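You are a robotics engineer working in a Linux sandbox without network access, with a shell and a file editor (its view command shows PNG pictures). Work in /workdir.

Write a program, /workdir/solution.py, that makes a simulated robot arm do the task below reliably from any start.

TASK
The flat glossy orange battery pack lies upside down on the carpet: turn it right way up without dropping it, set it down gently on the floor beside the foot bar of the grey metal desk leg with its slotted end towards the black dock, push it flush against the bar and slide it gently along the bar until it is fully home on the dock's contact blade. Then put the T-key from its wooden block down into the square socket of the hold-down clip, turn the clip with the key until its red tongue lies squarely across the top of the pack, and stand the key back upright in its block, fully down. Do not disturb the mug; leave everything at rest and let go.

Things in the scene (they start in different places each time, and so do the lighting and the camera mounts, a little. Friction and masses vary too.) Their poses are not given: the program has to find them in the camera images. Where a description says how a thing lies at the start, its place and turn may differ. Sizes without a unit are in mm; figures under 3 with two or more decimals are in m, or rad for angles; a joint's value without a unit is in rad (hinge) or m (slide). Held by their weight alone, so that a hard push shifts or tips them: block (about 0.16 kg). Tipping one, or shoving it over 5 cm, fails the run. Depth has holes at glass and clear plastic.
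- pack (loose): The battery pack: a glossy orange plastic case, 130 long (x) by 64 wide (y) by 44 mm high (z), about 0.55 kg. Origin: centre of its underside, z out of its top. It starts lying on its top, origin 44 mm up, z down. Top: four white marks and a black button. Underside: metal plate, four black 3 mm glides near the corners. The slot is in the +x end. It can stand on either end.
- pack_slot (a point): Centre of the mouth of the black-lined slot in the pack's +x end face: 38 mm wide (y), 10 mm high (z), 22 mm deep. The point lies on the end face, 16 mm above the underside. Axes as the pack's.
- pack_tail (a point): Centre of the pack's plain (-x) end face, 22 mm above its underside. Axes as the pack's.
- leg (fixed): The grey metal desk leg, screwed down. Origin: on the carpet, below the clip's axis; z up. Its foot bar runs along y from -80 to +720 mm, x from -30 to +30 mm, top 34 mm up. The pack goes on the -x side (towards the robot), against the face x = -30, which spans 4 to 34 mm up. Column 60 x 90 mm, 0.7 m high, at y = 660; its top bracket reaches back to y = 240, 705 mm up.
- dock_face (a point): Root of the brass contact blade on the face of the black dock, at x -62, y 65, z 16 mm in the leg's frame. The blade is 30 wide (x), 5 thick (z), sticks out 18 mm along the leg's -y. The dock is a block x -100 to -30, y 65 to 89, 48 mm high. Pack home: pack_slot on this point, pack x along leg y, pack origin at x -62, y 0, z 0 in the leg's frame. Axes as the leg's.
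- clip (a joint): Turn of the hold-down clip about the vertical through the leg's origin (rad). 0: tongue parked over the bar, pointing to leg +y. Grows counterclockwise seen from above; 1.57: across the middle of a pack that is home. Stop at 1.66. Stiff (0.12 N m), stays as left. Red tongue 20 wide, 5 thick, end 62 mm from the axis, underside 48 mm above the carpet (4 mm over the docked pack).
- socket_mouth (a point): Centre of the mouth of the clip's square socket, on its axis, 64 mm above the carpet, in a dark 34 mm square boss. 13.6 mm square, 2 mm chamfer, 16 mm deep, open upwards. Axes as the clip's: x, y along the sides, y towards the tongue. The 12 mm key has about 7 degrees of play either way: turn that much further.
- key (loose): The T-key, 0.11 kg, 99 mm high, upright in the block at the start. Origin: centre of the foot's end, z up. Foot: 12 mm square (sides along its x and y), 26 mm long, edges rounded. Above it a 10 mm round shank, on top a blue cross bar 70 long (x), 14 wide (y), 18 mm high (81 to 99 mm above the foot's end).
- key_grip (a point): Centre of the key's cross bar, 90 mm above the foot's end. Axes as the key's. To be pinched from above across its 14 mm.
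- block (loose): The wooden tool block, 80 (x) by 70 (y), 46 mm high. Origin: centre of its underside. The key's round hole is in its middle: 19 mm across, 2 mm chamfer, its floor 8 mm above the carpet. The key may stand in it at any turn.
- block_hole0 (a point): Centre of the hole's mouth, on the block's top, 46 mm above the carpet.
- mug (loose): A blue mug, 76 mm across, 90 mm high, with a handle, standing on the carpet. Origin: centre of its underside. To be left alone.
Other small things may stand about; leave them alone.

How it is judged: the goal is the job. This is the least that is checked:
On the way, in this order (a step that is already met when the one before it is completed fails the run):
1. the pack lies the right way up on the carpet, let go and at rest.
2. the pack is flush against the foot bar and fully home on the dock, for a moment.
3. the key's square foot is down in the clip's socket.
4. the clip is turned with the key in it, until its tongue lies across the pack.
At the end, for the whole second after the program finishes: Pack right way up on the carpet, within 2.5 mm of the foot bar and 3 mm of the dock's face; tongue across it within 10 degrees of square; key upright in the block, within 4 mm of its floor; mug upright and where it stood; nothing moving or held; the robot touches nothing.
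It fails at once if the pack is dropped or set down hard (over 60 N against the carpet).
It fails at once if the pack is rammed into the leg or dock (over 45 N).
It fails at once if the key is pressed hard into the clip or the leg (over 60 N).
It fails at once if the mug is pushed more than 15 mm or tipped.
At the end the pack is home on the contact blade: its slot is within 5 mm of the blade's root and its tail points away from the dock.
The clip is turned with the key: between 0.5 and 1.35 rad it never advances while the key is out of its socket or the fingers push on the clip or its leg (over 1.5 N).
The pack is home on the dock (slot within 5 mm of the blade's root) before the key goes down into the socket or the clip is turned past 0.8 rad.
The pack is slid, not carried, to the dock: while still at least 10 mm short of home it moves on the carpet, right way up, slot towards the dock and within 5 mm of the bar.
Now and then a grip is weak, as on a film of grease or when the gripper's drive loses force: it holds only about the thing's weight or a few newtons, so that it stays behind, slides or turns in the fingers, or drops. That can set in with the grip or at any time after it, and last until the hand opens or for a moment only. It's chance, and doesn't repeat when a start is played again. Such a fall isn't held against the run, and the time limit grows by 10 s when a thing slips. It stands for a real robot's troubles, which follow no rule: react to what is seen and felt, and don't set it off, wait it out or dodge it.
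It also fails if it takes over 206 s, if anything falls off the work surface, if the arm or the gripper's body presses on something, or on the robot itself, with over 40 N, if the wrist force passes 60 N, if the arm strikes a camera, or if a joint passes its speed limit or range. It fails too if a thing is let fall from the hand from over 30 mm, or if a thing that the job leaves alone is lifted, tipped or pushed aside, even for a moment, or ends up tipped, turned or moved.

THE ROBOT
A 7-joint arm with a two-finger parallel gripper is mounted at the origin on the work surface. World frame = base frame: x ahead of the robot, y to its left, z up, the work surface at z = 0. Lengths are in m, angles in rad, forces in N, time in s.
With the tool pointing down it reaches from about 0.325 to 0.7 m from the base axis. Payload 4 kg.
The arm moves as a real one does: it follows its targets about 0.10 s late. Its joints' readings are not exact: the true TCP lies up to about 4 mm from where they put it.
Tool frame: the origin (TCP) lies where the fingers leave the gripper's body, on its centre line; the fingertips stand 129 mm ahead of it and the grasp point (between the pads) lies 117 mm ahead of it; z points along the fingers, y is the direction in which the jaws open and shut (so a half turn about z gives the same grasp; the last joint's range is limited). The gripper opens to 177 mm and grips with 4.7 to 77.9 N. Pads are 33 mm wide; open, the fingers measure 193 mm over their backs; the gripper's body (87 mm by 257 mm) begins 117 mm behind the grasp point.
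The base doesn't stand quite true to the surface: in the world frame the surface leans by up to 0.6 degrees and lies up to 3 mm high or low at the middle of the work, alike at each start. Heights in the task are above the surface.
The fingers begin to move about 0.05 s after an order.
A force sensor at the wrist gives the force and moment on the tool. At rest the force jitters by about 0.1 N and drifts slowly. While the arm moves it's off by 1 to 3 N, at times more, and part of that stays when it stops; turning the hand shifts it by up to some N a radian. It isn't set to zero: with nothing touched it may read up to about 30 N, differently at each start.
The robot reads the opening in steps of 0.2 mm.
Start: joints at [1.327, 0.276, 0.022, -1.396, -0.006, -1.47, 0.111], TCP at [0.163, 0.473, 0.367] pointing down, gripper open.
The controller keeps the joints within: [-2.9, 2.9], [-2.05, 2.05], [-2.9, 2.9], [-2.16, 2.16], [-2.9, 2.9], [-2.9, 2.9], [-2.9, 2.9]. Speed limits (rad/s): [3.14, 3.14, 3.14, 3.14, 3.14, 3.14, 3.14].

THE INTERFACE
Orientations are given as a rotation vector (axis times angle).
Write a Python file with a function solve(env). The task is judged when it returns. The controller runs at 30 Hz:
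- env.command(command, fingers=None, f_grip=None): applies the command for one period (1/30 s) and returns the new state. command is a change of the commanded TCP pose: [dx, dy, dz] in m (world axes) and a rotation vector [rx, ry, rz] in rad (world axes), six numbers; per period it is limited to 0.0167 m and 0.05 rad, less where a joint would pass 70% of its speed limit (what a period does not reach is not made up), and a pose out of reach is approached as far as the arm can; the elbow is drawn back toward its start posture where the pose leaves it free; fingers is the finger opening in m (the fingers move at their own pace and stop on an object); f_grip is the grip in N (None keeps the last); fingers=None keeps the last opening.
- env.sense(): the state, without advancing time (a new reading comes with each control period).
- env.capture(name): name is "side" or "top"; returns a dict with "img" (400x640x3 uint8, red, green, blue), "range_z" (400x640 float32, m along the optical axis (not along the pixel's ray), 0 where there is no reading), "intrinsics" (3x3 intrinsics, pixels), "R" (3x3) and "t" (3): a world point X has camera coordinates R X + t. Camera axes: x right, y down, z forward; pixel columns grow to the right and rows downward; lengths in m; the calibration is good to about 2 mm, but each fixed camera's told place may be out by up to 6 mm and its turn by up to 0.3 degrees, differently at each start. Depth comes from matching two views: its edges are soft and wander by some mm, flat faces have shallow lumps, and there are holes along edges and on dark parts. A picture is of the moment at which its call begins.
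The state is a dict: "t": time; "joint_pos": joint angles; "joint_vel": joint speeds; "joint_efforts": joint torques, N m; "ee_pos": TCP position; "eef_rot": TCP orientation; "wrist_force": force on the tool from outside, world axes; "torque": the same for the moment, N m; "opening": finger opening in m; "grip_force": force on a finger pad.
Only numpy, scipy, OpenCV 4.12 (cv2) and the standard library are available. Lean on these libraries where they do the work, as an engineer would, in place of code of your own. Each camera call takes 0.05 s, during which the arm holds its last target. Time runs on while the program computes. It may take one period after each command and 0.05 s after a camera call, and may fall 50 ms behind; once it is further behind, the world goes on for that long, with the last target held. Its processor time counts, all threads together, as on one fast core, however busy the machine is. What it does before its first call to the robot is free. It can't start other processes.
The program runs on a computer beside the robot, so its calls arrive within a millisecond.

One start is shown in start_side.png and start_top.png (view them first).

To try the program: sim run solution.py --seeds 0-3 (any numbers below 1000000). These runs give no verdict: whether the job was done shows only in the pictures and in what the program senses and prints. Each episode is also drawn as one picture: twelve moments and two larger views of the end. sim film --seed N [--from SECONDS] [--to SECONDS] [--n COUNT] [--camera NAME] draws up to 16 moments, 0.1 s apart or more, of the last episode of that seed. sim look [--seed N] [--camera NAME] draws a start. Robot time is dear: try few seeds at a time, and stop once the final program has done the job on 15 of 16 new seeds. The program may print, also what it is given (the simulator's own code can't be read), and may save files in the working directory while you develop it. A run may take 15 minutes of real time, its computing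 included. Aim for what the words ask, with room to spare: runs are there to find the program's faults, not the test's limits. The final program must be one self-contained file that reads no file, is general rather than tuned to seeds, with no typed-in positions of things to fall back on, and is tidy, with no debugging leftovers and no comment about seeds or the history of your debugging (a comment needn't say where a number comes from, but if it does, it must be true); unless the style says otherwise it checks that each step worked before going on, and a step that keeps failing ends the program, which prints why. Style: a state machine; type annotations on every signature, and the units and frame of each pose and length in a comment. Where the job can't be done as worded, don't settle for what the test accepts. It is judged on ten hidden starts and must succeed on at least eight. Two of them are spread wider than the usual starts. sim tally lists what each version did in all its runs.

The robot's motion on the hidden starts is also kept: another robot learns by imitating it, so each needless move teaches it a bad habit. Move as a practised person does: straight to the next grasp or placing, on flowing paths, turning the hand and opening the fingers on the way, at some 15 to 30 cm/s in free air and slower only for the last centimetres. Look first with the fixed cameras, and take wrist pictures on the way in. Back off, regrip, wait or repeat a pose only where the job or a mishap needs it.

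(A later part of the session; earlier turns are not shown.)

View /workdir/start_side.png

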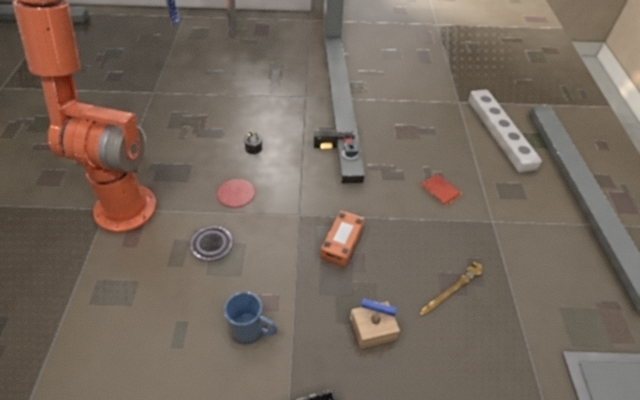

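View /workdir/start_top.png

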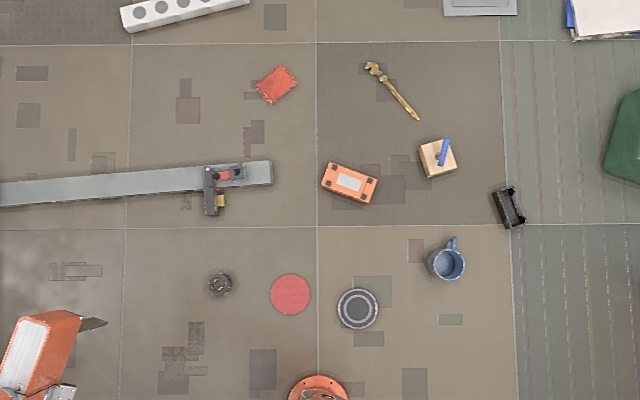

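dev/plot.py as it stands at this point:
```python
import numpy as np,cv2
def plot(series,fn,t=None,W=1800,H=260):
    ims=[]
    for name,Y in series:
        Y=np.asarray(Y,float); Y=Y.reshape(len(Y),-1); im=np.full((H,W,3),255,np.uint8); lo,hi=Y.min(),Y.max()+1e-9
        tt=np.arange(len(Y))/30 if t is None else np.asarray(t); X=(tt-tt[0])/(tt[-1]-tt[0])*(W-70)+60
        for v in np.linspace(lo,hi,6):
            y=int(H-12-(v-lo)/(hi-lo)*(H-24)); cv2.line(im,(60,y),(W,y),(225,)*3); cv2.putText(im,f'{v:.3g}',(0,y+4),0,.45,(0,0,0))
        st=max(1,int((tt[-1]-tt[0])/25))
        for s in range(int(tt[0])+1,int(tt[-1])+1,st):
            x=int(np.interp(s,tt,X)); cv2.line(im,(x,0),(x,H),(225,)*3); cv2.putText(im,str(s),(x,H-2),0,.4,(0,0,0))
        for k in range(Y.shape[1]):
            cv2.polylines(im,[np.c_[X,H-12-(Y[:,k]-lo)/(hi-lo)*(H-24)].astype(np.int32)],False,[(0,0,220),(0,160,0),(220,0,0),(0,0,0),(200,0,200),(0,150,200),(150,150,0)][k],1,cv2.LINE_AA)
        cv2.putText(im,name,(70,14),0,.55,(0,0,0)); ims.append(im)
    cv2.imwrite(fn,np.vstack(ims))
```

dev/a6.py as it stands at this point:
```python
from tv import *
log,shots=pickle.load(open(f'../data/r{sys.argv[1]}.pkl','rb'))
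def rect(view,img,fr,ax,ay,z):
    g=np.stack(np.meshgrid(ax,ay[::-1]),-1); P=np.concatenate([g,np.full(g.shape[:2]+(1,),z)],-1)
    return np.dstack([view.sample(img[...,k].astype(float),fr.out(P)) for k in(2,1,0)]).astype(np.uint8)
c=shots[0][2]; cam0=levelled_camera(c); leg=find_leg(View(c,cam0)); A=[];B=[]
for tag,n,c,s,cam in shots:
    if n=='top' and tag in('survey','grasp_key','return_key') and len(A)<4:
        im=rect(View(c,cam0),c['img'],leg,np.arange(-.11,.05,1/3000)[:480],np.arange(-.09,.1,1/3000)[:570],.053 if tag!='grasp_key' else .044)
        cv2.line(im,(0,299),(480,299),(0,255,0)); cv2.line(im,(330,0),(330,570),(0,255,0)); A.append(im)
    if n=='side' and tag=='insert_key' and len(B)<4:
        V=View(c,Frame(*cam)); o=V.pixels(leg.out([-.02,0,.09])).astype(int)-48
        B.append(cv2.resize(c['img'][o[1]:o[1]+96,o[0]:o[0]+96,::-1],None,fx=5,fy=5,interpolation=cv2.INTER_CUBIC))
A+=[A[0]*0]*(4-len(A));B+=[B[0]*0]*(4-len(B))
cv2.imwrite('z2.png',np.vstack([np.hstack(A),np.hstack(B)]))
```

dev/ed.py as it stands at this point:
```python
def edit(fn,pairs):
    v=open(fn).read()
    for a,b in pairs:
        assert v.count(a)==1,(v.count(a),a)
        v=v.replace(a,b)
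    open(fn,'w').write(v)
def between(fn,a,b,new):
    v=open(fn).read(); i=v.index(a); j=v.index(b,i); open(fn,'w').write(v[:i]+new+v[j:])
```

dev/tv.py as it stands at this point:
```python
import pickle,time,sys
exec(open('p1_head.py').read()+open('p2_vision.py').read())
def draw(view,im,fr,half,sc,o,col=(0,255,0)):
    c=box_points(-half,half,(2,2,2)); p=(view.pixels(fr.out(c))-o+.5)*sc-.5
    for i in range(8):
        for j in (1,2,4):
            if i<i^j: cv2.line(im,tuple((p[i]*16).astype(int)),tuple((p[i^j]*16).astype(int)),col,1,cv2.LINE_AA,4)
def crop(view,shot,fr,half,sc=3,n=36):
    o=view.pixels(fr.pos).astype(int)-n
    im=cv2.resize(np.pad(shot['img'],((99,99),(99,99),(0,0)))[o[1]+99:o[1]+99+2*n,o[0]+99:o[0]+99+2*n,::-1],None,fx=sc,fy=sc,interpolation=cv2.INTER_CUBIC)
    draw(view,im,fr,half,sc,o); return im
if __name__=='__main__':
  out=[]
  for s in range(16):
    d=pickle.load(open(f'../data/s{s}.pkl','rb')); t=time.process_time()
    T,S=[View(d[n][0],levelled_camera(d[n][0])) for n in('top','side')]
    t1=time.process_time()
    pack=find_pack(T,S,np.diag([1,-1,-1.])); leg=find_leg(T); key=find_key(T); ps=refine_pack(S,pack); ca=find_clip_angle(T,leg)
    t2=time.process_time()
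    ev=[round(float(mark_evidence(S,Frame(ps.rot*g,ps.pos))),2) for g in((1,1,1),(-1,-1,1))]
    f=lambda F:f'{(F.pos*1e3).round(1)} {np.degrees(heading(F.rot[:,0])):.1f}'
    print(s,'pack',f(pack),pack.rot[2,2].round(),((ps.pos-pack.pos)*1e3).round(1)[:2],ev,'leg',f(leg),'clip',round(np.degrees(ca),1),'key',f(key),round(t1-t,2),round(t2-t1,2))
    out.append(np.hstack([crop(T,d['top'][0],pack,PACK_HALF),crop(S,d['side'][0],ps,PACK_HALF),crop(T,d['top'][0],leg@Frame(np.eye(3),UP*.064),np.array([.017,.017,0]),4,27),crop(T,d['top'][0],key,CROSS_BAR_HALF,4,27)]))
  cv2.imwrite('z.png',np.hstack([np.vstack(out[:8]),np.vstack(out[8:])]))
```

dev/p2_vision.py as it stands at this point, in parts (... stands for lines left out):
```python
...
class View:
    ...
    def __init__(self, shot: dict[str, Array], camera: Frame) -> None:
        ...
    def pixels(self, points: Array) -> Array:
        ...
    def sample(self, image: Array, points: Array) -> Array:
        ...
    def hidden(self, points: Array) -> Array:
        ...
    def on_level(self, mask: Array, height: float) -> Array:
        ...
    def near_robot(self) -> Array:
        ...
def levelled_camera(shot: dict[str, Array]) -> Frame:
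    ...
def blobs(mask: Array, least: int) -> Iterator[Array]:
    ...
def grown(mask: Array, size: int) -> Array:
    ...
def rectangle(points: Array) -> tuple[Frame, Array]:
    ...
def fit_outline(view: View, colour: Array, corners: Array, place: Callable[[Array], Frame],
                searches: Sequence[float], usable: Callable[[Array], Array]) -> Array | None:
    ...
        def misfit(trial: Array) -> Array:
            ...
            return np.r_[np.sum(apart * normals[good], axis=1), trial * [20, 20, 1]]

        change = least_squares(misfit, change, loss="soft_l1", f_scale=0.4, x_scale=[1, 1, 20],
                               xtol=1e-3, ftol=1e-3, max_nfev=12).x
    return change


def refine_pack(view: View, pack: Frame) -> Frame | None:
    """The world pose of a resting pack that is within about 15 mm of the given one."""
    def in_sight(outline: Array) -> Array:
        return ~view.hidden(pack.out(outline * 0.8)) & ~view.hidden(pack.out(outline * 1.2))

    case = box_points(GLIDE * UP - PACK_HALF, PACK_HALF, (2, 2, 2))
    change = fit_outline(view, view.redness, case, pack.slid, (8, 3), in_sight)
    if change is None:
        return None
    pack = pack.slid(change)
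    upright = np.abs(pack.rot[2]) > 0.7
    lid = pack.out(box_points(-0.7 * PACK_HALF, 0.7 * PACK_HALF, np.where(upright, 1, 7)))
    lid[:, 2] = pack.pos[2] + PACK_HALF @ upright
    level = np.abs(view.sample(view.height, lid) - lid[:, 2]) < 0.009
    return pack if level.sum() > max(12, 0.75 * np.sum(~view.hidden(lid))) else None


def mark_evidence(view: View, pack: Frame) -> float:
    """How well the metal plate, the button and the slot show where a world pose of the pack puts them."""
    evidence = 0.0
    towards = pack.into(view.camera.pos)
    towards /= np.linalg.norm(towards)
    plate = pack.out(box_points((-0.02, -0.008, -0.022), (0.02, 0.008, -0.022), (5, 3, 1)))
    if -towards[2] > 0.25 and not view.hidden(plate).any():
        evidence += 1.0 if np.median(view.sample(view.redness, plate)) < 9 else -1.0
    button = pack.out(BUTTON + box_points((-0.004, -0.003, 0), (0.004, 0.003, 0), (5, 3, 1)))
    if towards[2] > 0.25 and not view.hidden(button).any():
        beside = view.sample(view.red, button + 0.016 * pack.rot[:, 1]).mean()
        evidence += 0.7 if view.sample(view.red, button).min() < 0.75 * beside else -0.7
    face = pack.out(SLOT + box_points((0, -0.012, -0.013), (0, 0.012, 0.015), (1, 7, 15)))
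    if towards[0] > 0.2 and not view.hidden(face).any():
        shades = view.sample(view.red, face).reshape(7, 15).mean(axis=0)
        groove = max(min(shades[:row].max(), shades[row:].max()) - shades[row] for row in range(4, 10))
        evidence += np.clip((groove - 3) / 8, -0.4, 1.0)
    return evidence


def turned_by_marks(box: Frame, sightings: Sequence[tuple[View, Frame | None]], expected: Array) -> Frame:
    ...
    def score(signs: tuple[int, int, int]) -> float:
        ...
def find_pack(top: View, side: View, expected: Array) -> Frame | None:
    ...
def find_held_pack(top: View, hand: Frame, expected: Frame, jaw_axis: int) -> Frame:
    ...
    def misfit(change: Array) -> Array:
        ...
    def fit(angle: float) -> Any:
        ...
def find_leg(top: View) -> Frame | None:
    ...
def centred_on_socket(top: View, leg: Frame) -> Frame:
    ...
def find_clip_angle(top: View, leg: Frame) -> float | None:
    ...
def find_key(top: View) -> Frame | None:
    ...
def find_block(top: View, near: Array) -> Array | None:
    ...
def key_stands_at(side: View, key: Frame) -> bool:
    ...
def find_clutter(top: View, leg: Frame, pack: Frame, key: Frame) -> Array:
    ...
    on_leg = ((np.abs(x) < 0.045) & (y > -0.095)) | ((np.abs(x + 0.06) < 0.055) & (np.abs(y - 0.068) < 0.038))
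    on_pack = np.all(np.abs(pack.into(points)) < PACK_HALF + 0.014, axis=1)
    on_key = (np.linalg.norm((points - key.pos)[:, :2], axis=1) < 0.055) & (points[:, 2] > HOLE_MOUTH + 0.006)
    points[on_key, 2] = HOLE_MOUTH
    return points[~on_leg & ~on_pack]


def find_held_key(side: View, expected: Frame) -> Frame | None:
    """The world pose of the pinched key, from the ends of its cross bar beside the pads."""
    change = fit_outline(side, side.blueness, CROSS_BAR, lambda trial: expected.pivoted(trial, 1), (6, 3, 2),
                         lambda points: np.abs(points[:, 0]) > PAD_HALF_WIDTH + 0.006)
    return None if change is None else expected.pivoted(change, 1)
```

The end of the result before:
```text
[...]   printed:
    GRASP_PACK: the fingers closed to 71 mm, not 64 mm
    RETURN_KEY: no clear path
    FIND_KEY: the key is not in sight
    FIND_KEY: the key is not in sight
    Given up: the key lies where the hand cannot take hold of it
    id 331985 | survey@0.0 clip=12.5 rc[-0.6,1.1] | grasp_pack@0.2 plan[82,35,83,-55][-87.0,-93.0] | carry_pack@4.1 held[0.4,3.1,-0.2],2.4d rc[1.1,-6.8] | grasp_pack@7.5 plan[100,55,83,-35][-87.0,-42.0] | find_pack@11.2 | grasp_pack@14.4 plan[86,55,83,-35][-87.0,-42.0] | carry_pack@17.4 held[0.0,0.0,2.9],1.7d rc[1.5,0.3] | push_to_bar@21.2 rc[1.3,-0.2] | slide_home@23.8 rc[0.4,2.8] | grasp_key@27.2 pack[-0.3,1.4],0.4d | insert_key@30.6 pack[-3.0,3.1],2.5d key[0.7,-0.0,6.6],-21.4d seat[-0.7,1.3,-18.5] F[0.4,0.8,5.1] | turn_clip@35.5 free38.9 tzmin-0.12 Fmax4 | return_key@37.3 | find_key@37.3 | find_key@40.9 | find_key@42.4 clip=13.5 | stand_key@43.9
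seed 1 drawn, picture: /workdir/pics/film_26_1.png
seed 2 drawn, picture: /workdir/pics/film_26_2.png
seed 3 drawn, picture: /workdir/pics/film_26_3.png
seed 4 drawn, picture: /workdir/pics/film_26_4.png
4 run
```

```bash
cd /workdir/dev; cat > a8.py <<'E'
from tv import *
rows=[]
def cr(V,img,X,n,sc):
    o=V.pixels(X).astype(int)-n; return cv2.resize(img[o[1]:o[1]+2*n,o[0]:o[0]+2*n],None,fx=sc,fy=sc,interpolation=cv2.INTER_CUBIC)
def gray(a,k): return cv2.cvtColor(np.clip(a*k+60,0,255).astype(np.uint8),cv2.COLOR_GRAY2BGR)
for k in sys.argv[1:]:
    log,shots=pickle.load(open(f'../data/r{k}.pkl','rb')); r=[]
    for tg,nm,idx,n,ch in(('carry_pack','top',1,32,'redness'),('grasp_key','top',0,40,'redness'),('insert_key','side',0,40,'blueness')):
        tag,_,c,s,cam=[x for x in shots if x[0]==tg and x[1]==nm][idx]; V=View(c,Frame(*cam))
        g=s['ee_pos']+Rotation.from_rotvec(s['eef_rot']).apply([0,0,.117])
        if tg=='grasp_key': g=[l for l in log if l['tag']=='slide_home'][-1]['meas'][:3]+[0.02,.08,0]
        if tg=='insert_key': g=g-[0,0,.05]
        r+=[cr(V,c['img'][...,::-1],g,n,160/n),cr(V,gray(getattr(V,ch),5),g,n,160/n)]
    rows.append(np.hstack(r))
cv2.imwrite('z.png',np.vstack(rows))
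E
python3 a8.py 437603 222525 549008 324444 331985
```

View /workdir/dev/z.png

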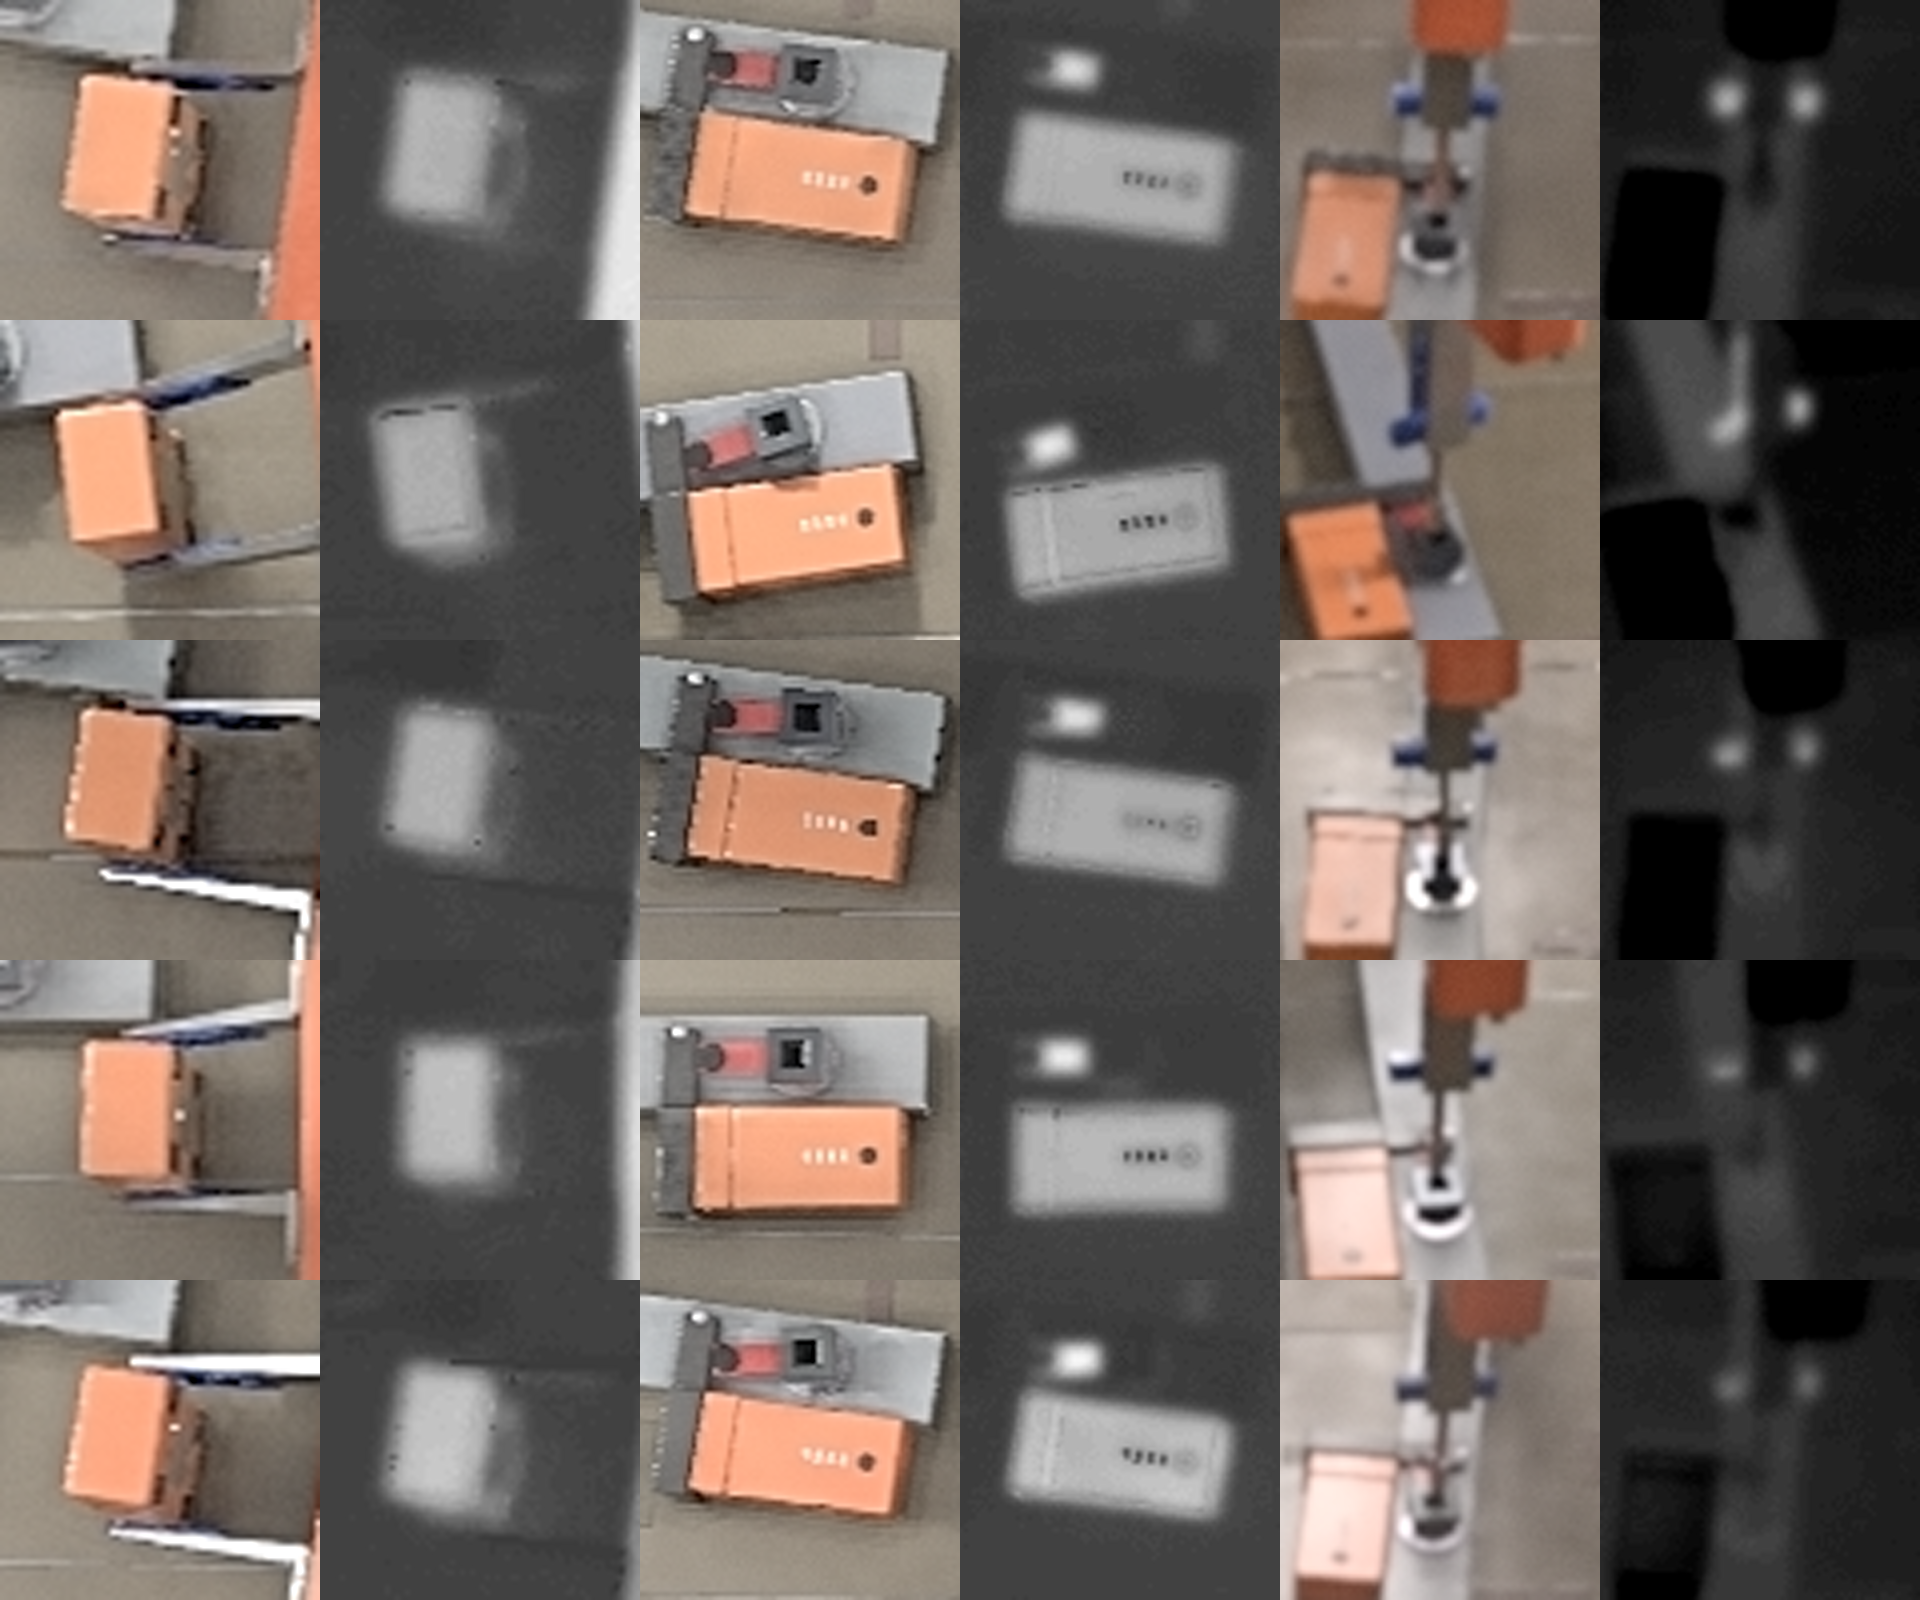

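```bash
cd /workdir/dev; cat > a9.py <<'E'
from tv import *
from plot import plot
exec(open('p3_arm.py').read())
rows=[]
for k in sys.argv[1:]:
    log,shots=pickle.load(open(f'../data/r{k}.pkl','rb'))
    tag,_,c,s,cam=[x for x in shots if x[0]=='insert_key' and x[1]=='side'][0]; V=View(c,Frame(*cam))
    R=Rotation.from_rotvec(s['eef_rot']).as_matrix(); key=Frame(R,s['ee_pos']+.117*R[:,2])@Frame(np.diag([1.,-1,-1]),np.array([0,0,-.003]))
    xs=np.arange(-.06,.06,1/3200)[:384]; zs=np.arange(.03,-.13,-1/3200)[:512]
    g=np.stack(np.meshgrid(xs,zs),-1); P=key.out(np.dstack([g[...,0],g[...,0]*0,g[...,1]]))
    im=np.dstack([V.sample(c['img'][...,j].astype(float),P) for j in(2,1,0)]).astype(np.uint8)
    dp=cv2.applyColorMap(np.clip((V.sample(V.depth,P)-V.camera.into(P)[...,2]+.04)*1200,0,255).astype(np.uint8),cv2.COLORMAP_JET)
    band=slice(75,135)
    pr=im[band].mean(0); bl=V.sample(V.blueness,P)[band].mean(0)
    pl=np.full((200,384,3),255,np.uint8)
    for y,col in((pr[:,2]*.75,(0,0,255)),(bl*3+60,(255,0,0))): cv2.polylines(pl,[np.c_[np.arange(384),199-y].astype(np.int32)],False,col)
    o=np.vstack([im,pl,dp])
    for x in(80,192,304): o[::4,x]=(0,255,0)
    rows.append(o)
cv2.imwrite('z.png',np.hstack(rows))
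E
python3 a9.py 437603 222525 549008 324444 331985; python3 a6.py 222525
```

View /workdir/dev/z.png

View /workdir/dev/z2.png

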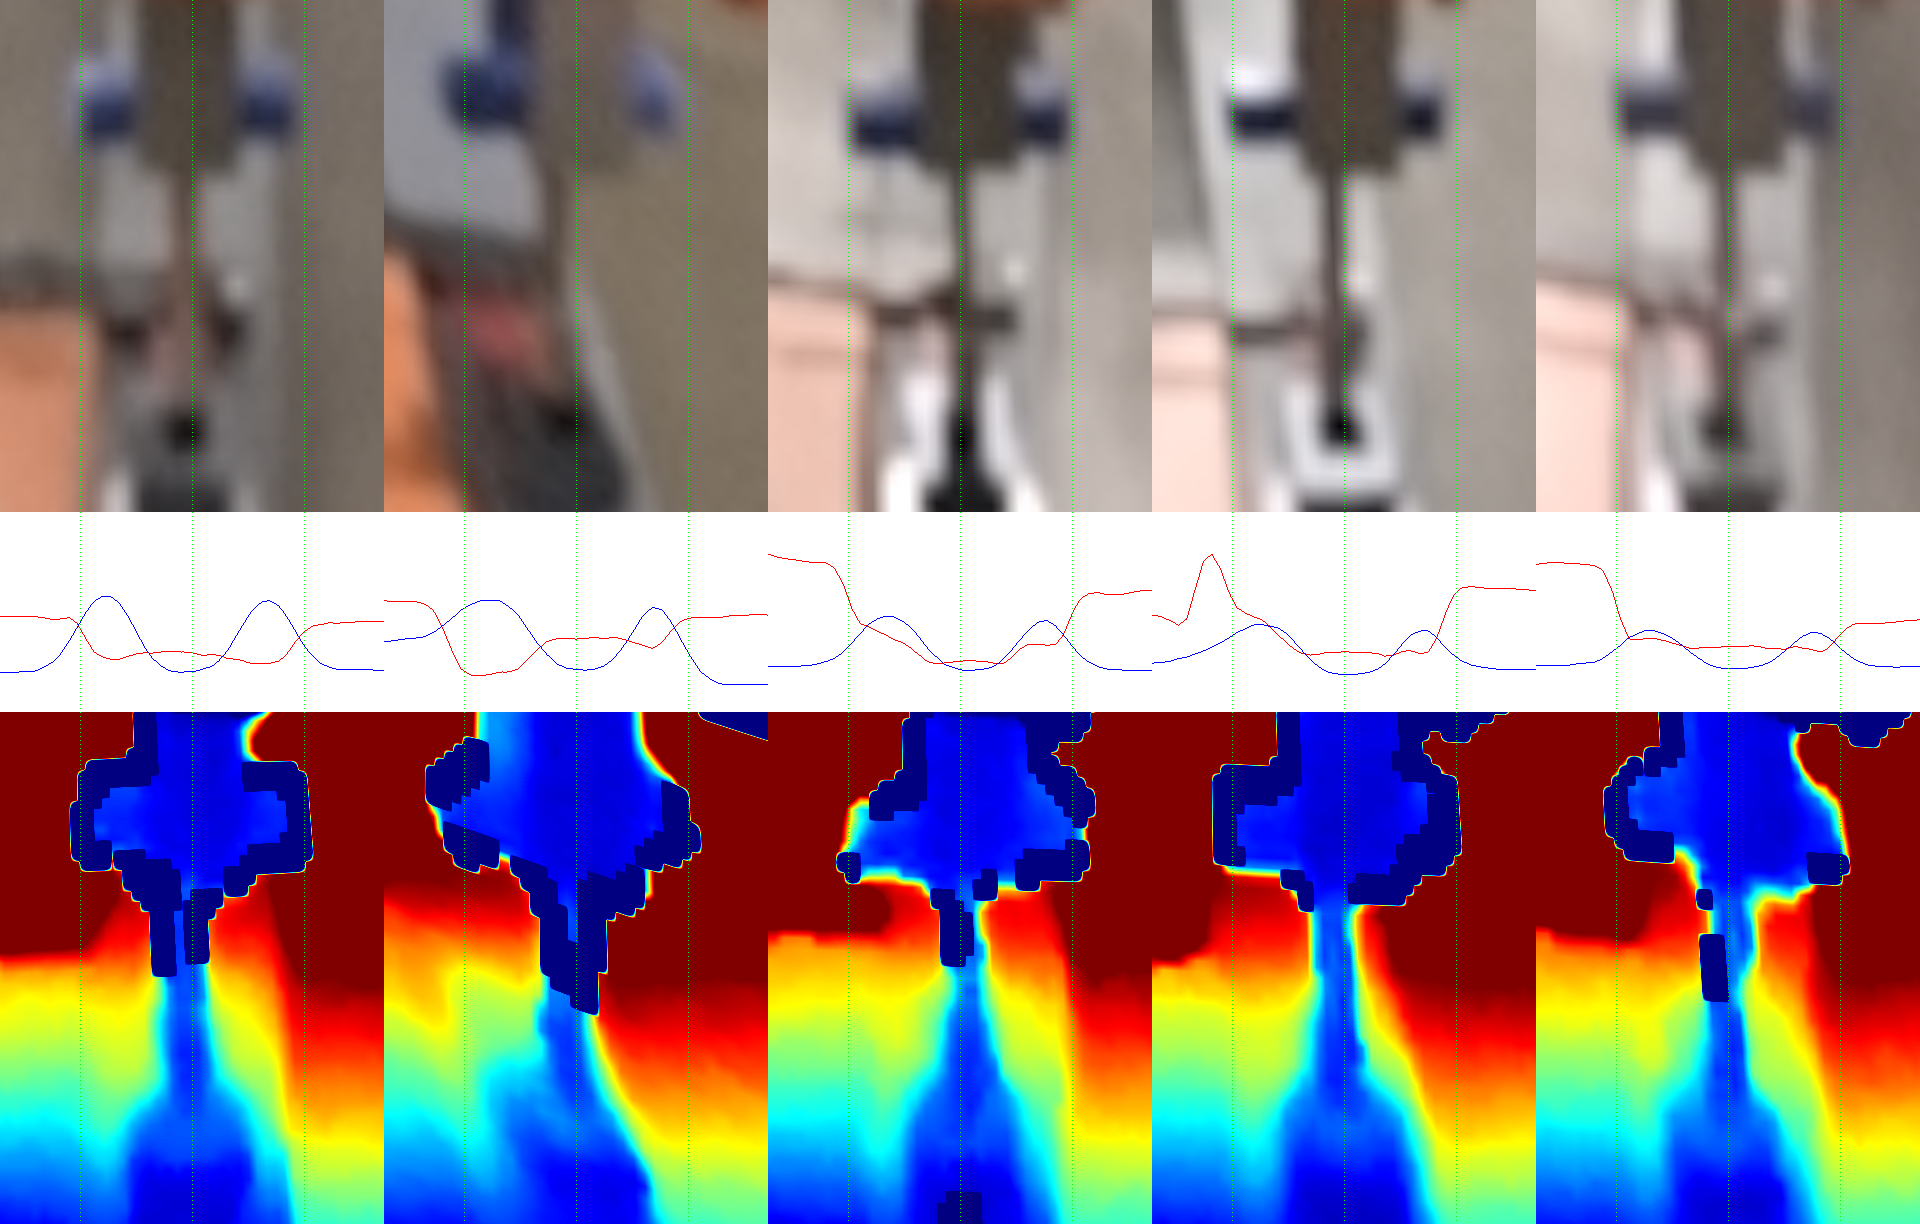

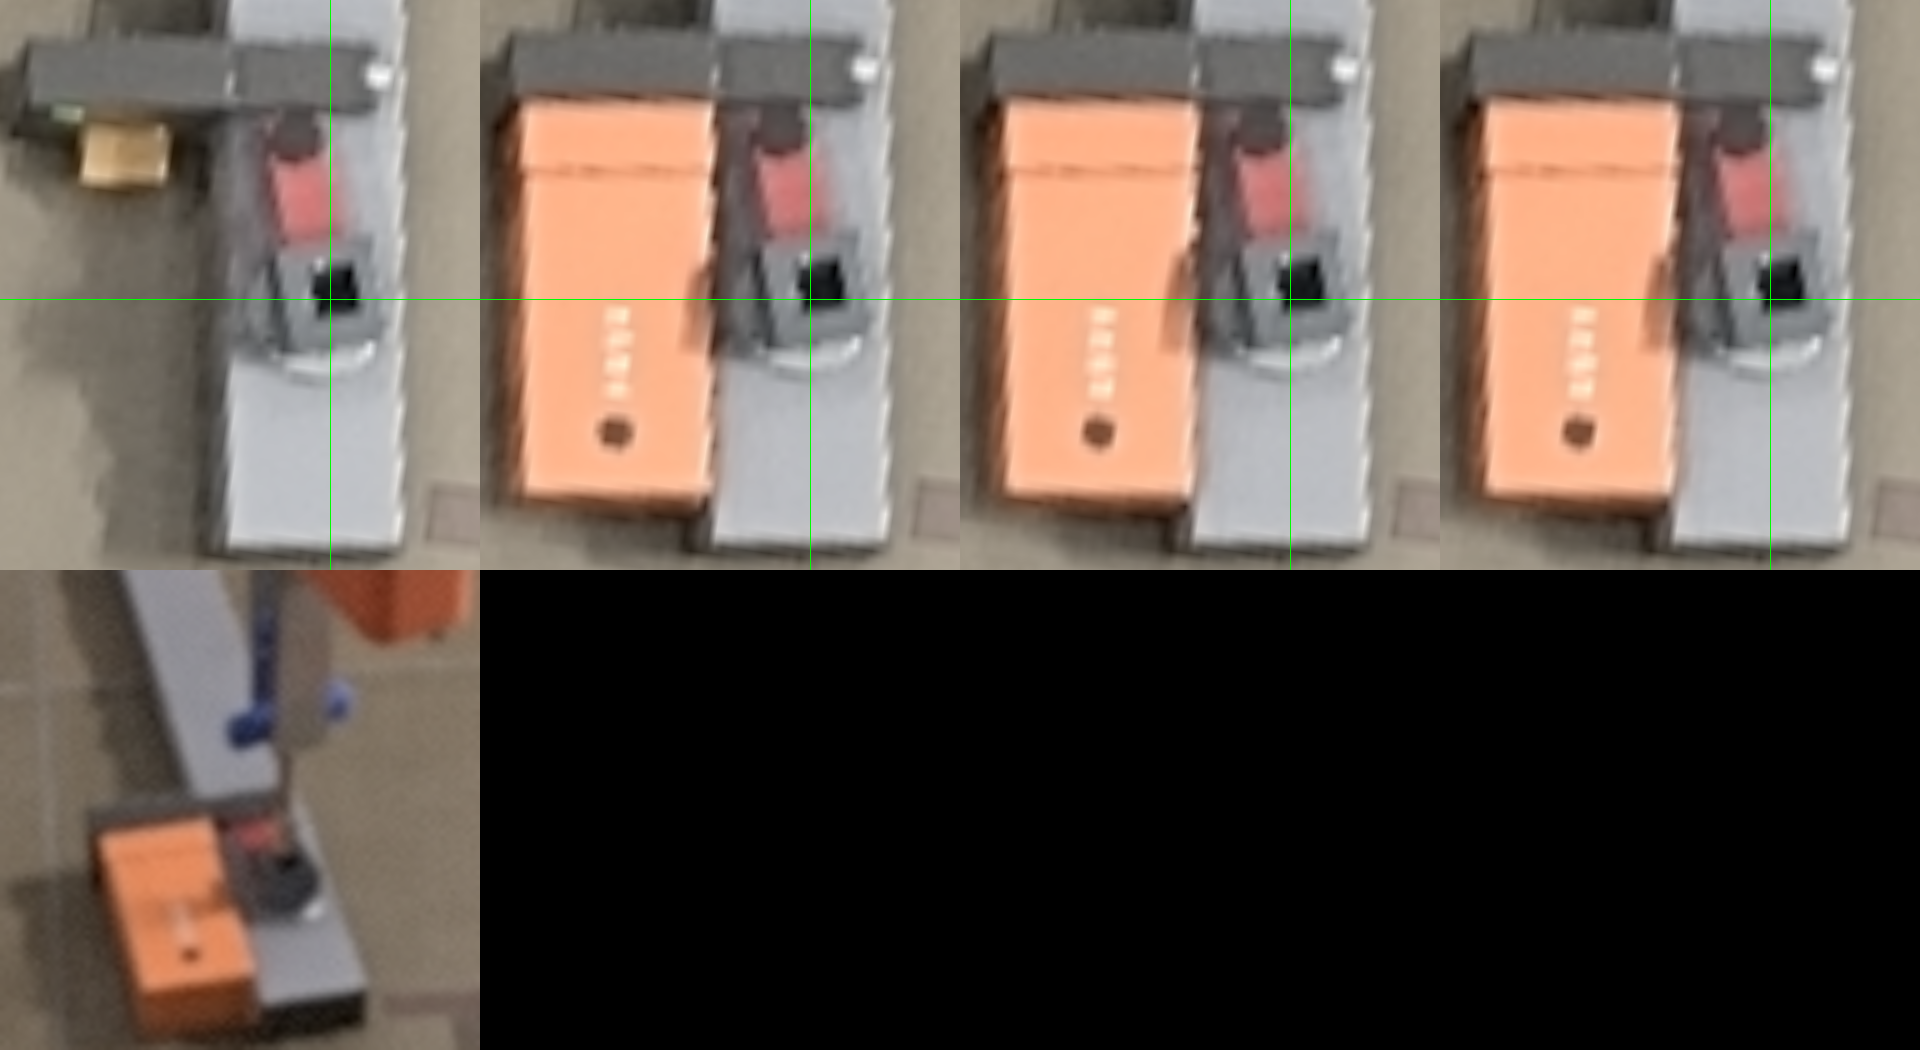

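```bash
cd /workdir/dev; python3 - <<'E'
from ed import *
between('p2_vision.py','def refine_pack','def mark_evidence','''def refine_pack(view: View, pack: Frame) -> Frame | None:
    """The world pose of a resting pack that is within about 15 mm of the given one."""
    def in_sight(outline: Array) -> Array:
        return ~view.hidden(pack.out(outline * [1.2, 1.2, 1.2] - 0.2 * lid.mean(axis=0))) & ~view.hidden(pack.out(outline))

    case = box_points(GLIDE * UP - PACK_HALF, PACK_HALF, (2, 2, 2))
    lid = case[np.argsort(pack.out(case)[:, 2])[4:]]  # corners of the upper face, the brightest
    change = fit_outline(view, view.red + 4 * view.redness, lid, pack.slid, (8, 2.5), in_sight)
    if change is None:
        return None
    pack = pack.slid(change)
    middle = lid.mean(axis=0)
    inside = pack.out(middle + 0.7 * (box_points(lid.min(axis=0), lid.max(axis=0), (7, 7, 7)) - middle))
    level = np.abs(view.sample(view.height, inside) - inside[:, 2]) < 0.008
    return pack if level.mean() > max(0.25, 0.75 * np.mean(~view.hidden(inside))) else None


''')
edit('p2_vision.py',[("""        return ~view.hidden(pack.out(outline * [1.2, 1.2, 1.2] - 0.2 * lid.mean(axis=0))) & ~view.hidden(pack.out(outline))
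""","""        return ~view.hidden(pack.out(outline)) & ~view.hidden(pack.out(middle + 1.2 * (outline - middle)))
"""),("    middle = lid.mean(axis=0)\n    inside","    inside"),("the brightest\n","the brightest\n    middle = lid.mean(axis=0)\n")])
v=open('p2_vision.py').read(); i=v.index('def find_held_key')
open('p2_vision.py','w').write(v[:i]+'''def find_held_key(side: View, expected: Frame) -> Frame | None:
    """The world pose of the pinched key, from the lower corners of its dark cross bar beside the pads."""
    step, window = 0.0005, 14  # m; steps
    towards = expected.into(side.camera.pos)
    lower = -CROSS_BAR_HALF[2] - CROSS_BAR_HALF[1] * towards[2] / abs(towards[1])  # its edge, as projected
    dark_blue = 2 * side.blueness - side.red
    corners = []
    for sign in (-1, 1):
        grid = box_points((sign * 0.016, 0, lower + 0.028), (sign * 0.056, 0, lower - 0.028), (81, 1, 113))
        patch = ndimage.uniform_filter(side.sample(dark_blue, expected.out(grid)).reshape(81, 113), window)
        inside, beyond, below = patch[:-window, :-window], patch[window:, :-window], patch[:-window, window:]
        contrast = np.sqrt(np.maximum(inside - beyond, 0) * np.maximum(inside - below, 0))[window:]
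        if contrast.max() < 8:
            return None
        out, down = np.add(np.unravel_index(contrast.argmax(), contrast.shape), (window - 1) / 2) * step
        corners.append([sign * (0.016 + window * step + out), 0.028 - down])
    (left, left_rise), (right, right_rise) = corners
    if abs(right - left - 2 * CROSS_BAR_HALF[0]) > 0.011:
        return None
    lean = np.arctan2(left_rise - right_rise, right - left)
    rise = (left_rise + right_rise) / 2
    lean, rise = lean * (abs(lean) > 0.12), rise * (abs(rise) > 0.007)  # less than that is noise
    return expected.pivoted(np.array([(left + right) / 2 - lower * -np.sin(lean), rise, lean]), 1)


''')
E
cat > a10.py <<'E'
from tv import *
exec(open('p3_arm.py').read())
src=open('p2_vision.py').read().replace("    lean, rise = lean *","    print('  raw w%.1f lean%.1f rise%.1f'%((right-left)*1e3,np.degrees(lean),rise*1e3),end=' ')\n    lean, rise = lean *"); exec(src)
m=lambda x:(np.asarray(x)*1e3).round(1)
for k in sys.argv[1:]:
    log,shots=pickle.load(open(f'../data/r{k}.pkl','rb')); c=shots[0][2]; cam0=levelled_camera(c); V0=View(c,cam0); leg0=find_leg(V0)
    keep=centred_on_socket; centred_on_socket=lambda t,l:l; legd=find_leg(V0); centred_on_socket=keep
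    print(k,'depthleg',m(leg0.into(legd.pos))[:2],end=' ')
    tag,_,c,s,cam=[x for x in shots if x[0]=='grasp_key'][0]; home=Frame(rot_z(np.pi/2),PACK_HOME)
    p=refine_pack(View(c,cam0),leg0@home); print('top pack',m(leg0.into(p.pos)-PACK_HOME)[:2],(np.degrees(heading(leg0.rot.T@p.rot[:,0]))-90).round(1),end=' ')
    leg=Frame(leg0.rot,leg0.pos+cam[1]-cam0.pos)
    tag,_,c,s,cam=[x for x in shots if x[0]=='insert_key' and x[1]=='side'][0]; V=View(c,Frame(*cam))
    p=refine_pack(V,leg@home); d=p.pos-(leg@home).pos; print('side pack',m(d@leg.rot)[:2],(np.degrees(heading(leg0.rot.T@p.rot[:,0]))-90).round(1),end=' ')
    R=Rotation.from_rotvec(s['eef_rot']).as_matrix(); key=Frame(R,s['ee_pos']+.117*R[:,2]+d)@Frame(np.diag([1.,-1,-1]),np.array([0,0,-.003]))
    r=find_held_key(V,key); print('key',None if r is None else m(key.into(r.pos)),end=' ')
    seat=[l for l in log if l['tag']=='turn_clip']
    if seat: print('hand at seat',m((seat[0]['meas'][:3]-leg.pos)@key.rot),end='')
    print()
    for i in(1,3):
        tag,_,c,s,cam=[x for x in shots if x[0]=='carry_pack'][i]; V=View(c,Frame(*cam)); R=Rotation.from_rotvec(s['eef_rot']).as_matrix(); g=s['ee_pos']+.117*R[:,2]; yaw=heading(R[:,1])+np.pi/2
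        if i==1: P=Frame(rot_z(yaw)@np.array([[0,0,1],[0,1,0],[-1,0,0]]),np.r_[g[:2]+.008*rot_z(yaw)[:2,0],.065])
        else: P=Frame(rot_z(yaw),np.r_[g[:2],.022])
        p=refine_pack(V,P); print('     placed',None if p is None else (m((p.pos-P.pos)@leg.rot)[:2],np.degrees(heading((p.rot@P.rot.T)[:,0])).round(1)),end='')
    print()
E
python3 a10.py 437603 222525 549008 324444 331985; OMP_NUM_THREADS=1 python3 tv.py | cut -c1-75
```

```text
437603 depthleg [-3.5 -1. ] top pack [-1.6 -1.4] 0.0 side pack [-2.2 -4.3] -1.0   raw w63.0 lean-1.4 rise5.0 key [ 0.8 -0.   0. ] hand at seat [ -0.4  -0.2 136.5]
     placed (array([-0.1,  3.5]), np.float64(1.0))     placed (array([-2.4,  2.4]), np.float64(0.3))
222525 depthleg [-2.5  0.5] top pack [-2.7  0. ] -0.3 side pack [-4.7 -3.7] 0.0   raw w68.5 lean1.7 rise7.8 key [-0.5 -0.   7.7] hand at seat [ -3.3  -1.3 131.4]
     placed (array([2.1, 9.6]), np.float64(-0.0))     placed (array([ 0.8, -4.4]), np.float64(-0.3))
549008 depthleg [-2.   1.5] top pack [-1.4 -1. ] 0.3 side pack [ 1.9 -3.9] 0.1   raw w65.0 lean-1.3 rise2.0 key [-2.2  0.   0. ] 
     placed (array([4.4, 6.3]), np.float64(-0.1))     placed (array([-4.9, -3.7]), np.float64(0.4))
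324444 depthleg [-2.  -0.5] top pack [-0.8 -2.8] 0.4 side pack [-0.9 -5.7] -0.0   raw w63.5 lean-0.5 rise6.0 key [-2.5 -0.  -0. ] hand at seat [  9.1  -2.4 136.5]
     placed (array([2. , 0.3]), np.float64(-0.9))     placed (array([-1.6, -0.3]), np.float64(-0.2))
331985 depthleg [-2.5  1.5] top pack [-1.2 -1.5] 0.0 side pack [-0.6 -4.4] 0.6   raw w65.0 lean0.4 rise6.0 key [ 0.3 -0.   0. ] hand at seat [ -4.9   1.2 126.9]
     placed (array([-5.1,  2.3]), np.float64(-0.5))     placed (array([-3.2, -2.2]), np.float64(0.7))
0 pack [542.7 -89.4  22. ] -91.8 -1.0 [-5.8 -3.3] [2.0, 1.0] leg [593.1 206
1 pack [589.1  45.3  22. ] -85.4 -1.0 [  6.1 -10.9] [2.0, 1.0] leg [577.7 2
2 pack [451.4  77.8  22. ] -71.6 -1.0 [-1.2  3. ] [2.0, 1.0] leg [575.3 208
3 pack [582.5 -13.3  22. ] -64.9 -1.0 [2.3 2.3] [2.0, 1.0] leg [560.2 201.5
4 pack [483.6 -19.3  22. ] -97.3 -1.0 [-0.1 -1. ] [2.0, 1.0] leg [599.6 218
5 pack [ 536.9 -124.9   22. ] -84.7 -1.0 [ 0.6 -1.3] [2.0, 1.0] leg [596.3 
6 pack [524.1   0.7  22. ] -88.2 -1.0 [6.3 4.9] [2.0, 1.0] leg [578.8 208.1
7 pack [576.2  -9.1  22. ] -82.7 -1.0 [-1.7  1.2] [2.0, 1.0] leg [584.6 238
8 pack [450.  -27.9  22. ] -92.6 -1.0 [-1.2 -5.4] [2.0, 1.0] leg [573.1 242
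9 pack [485.3  88.   22. ] -77.5 -1.0 [-11.8   2.9] [2.0, 1.0] leg [605.5 2
10 pack [500.3 -62.2  22. ] -80.2 -1.0 [-2.2  4.2] [1.14, 1.0] leg [603.7 2
11 pack [459.4 -27.   22. ] -81.8 -1.0 [ 7.4 -3.7] [1.77, 1.0] leg [555.1 2
12 pack [559.7 -67.9  22. ] -103.8 -1.0 [-4.8 -1.3] [2.0, 1.0] leg [570.3 2
13 pack [497.5  75.5  22. ] -94.8 -1.0 [-8.6 -5.6] [2.0, 1.0] leg [603.2 24
14 pack [ 538.1 -127.9   22. ] -112.8 -1.0 [ 1.8 -7.2] [2.0, 1.0] leg [593.
15 pack [515.9 -65.5  22. ] -66.1 -1.0 [-1.4 -2.9] [1.5, 1.0] leg [589.7 23
```

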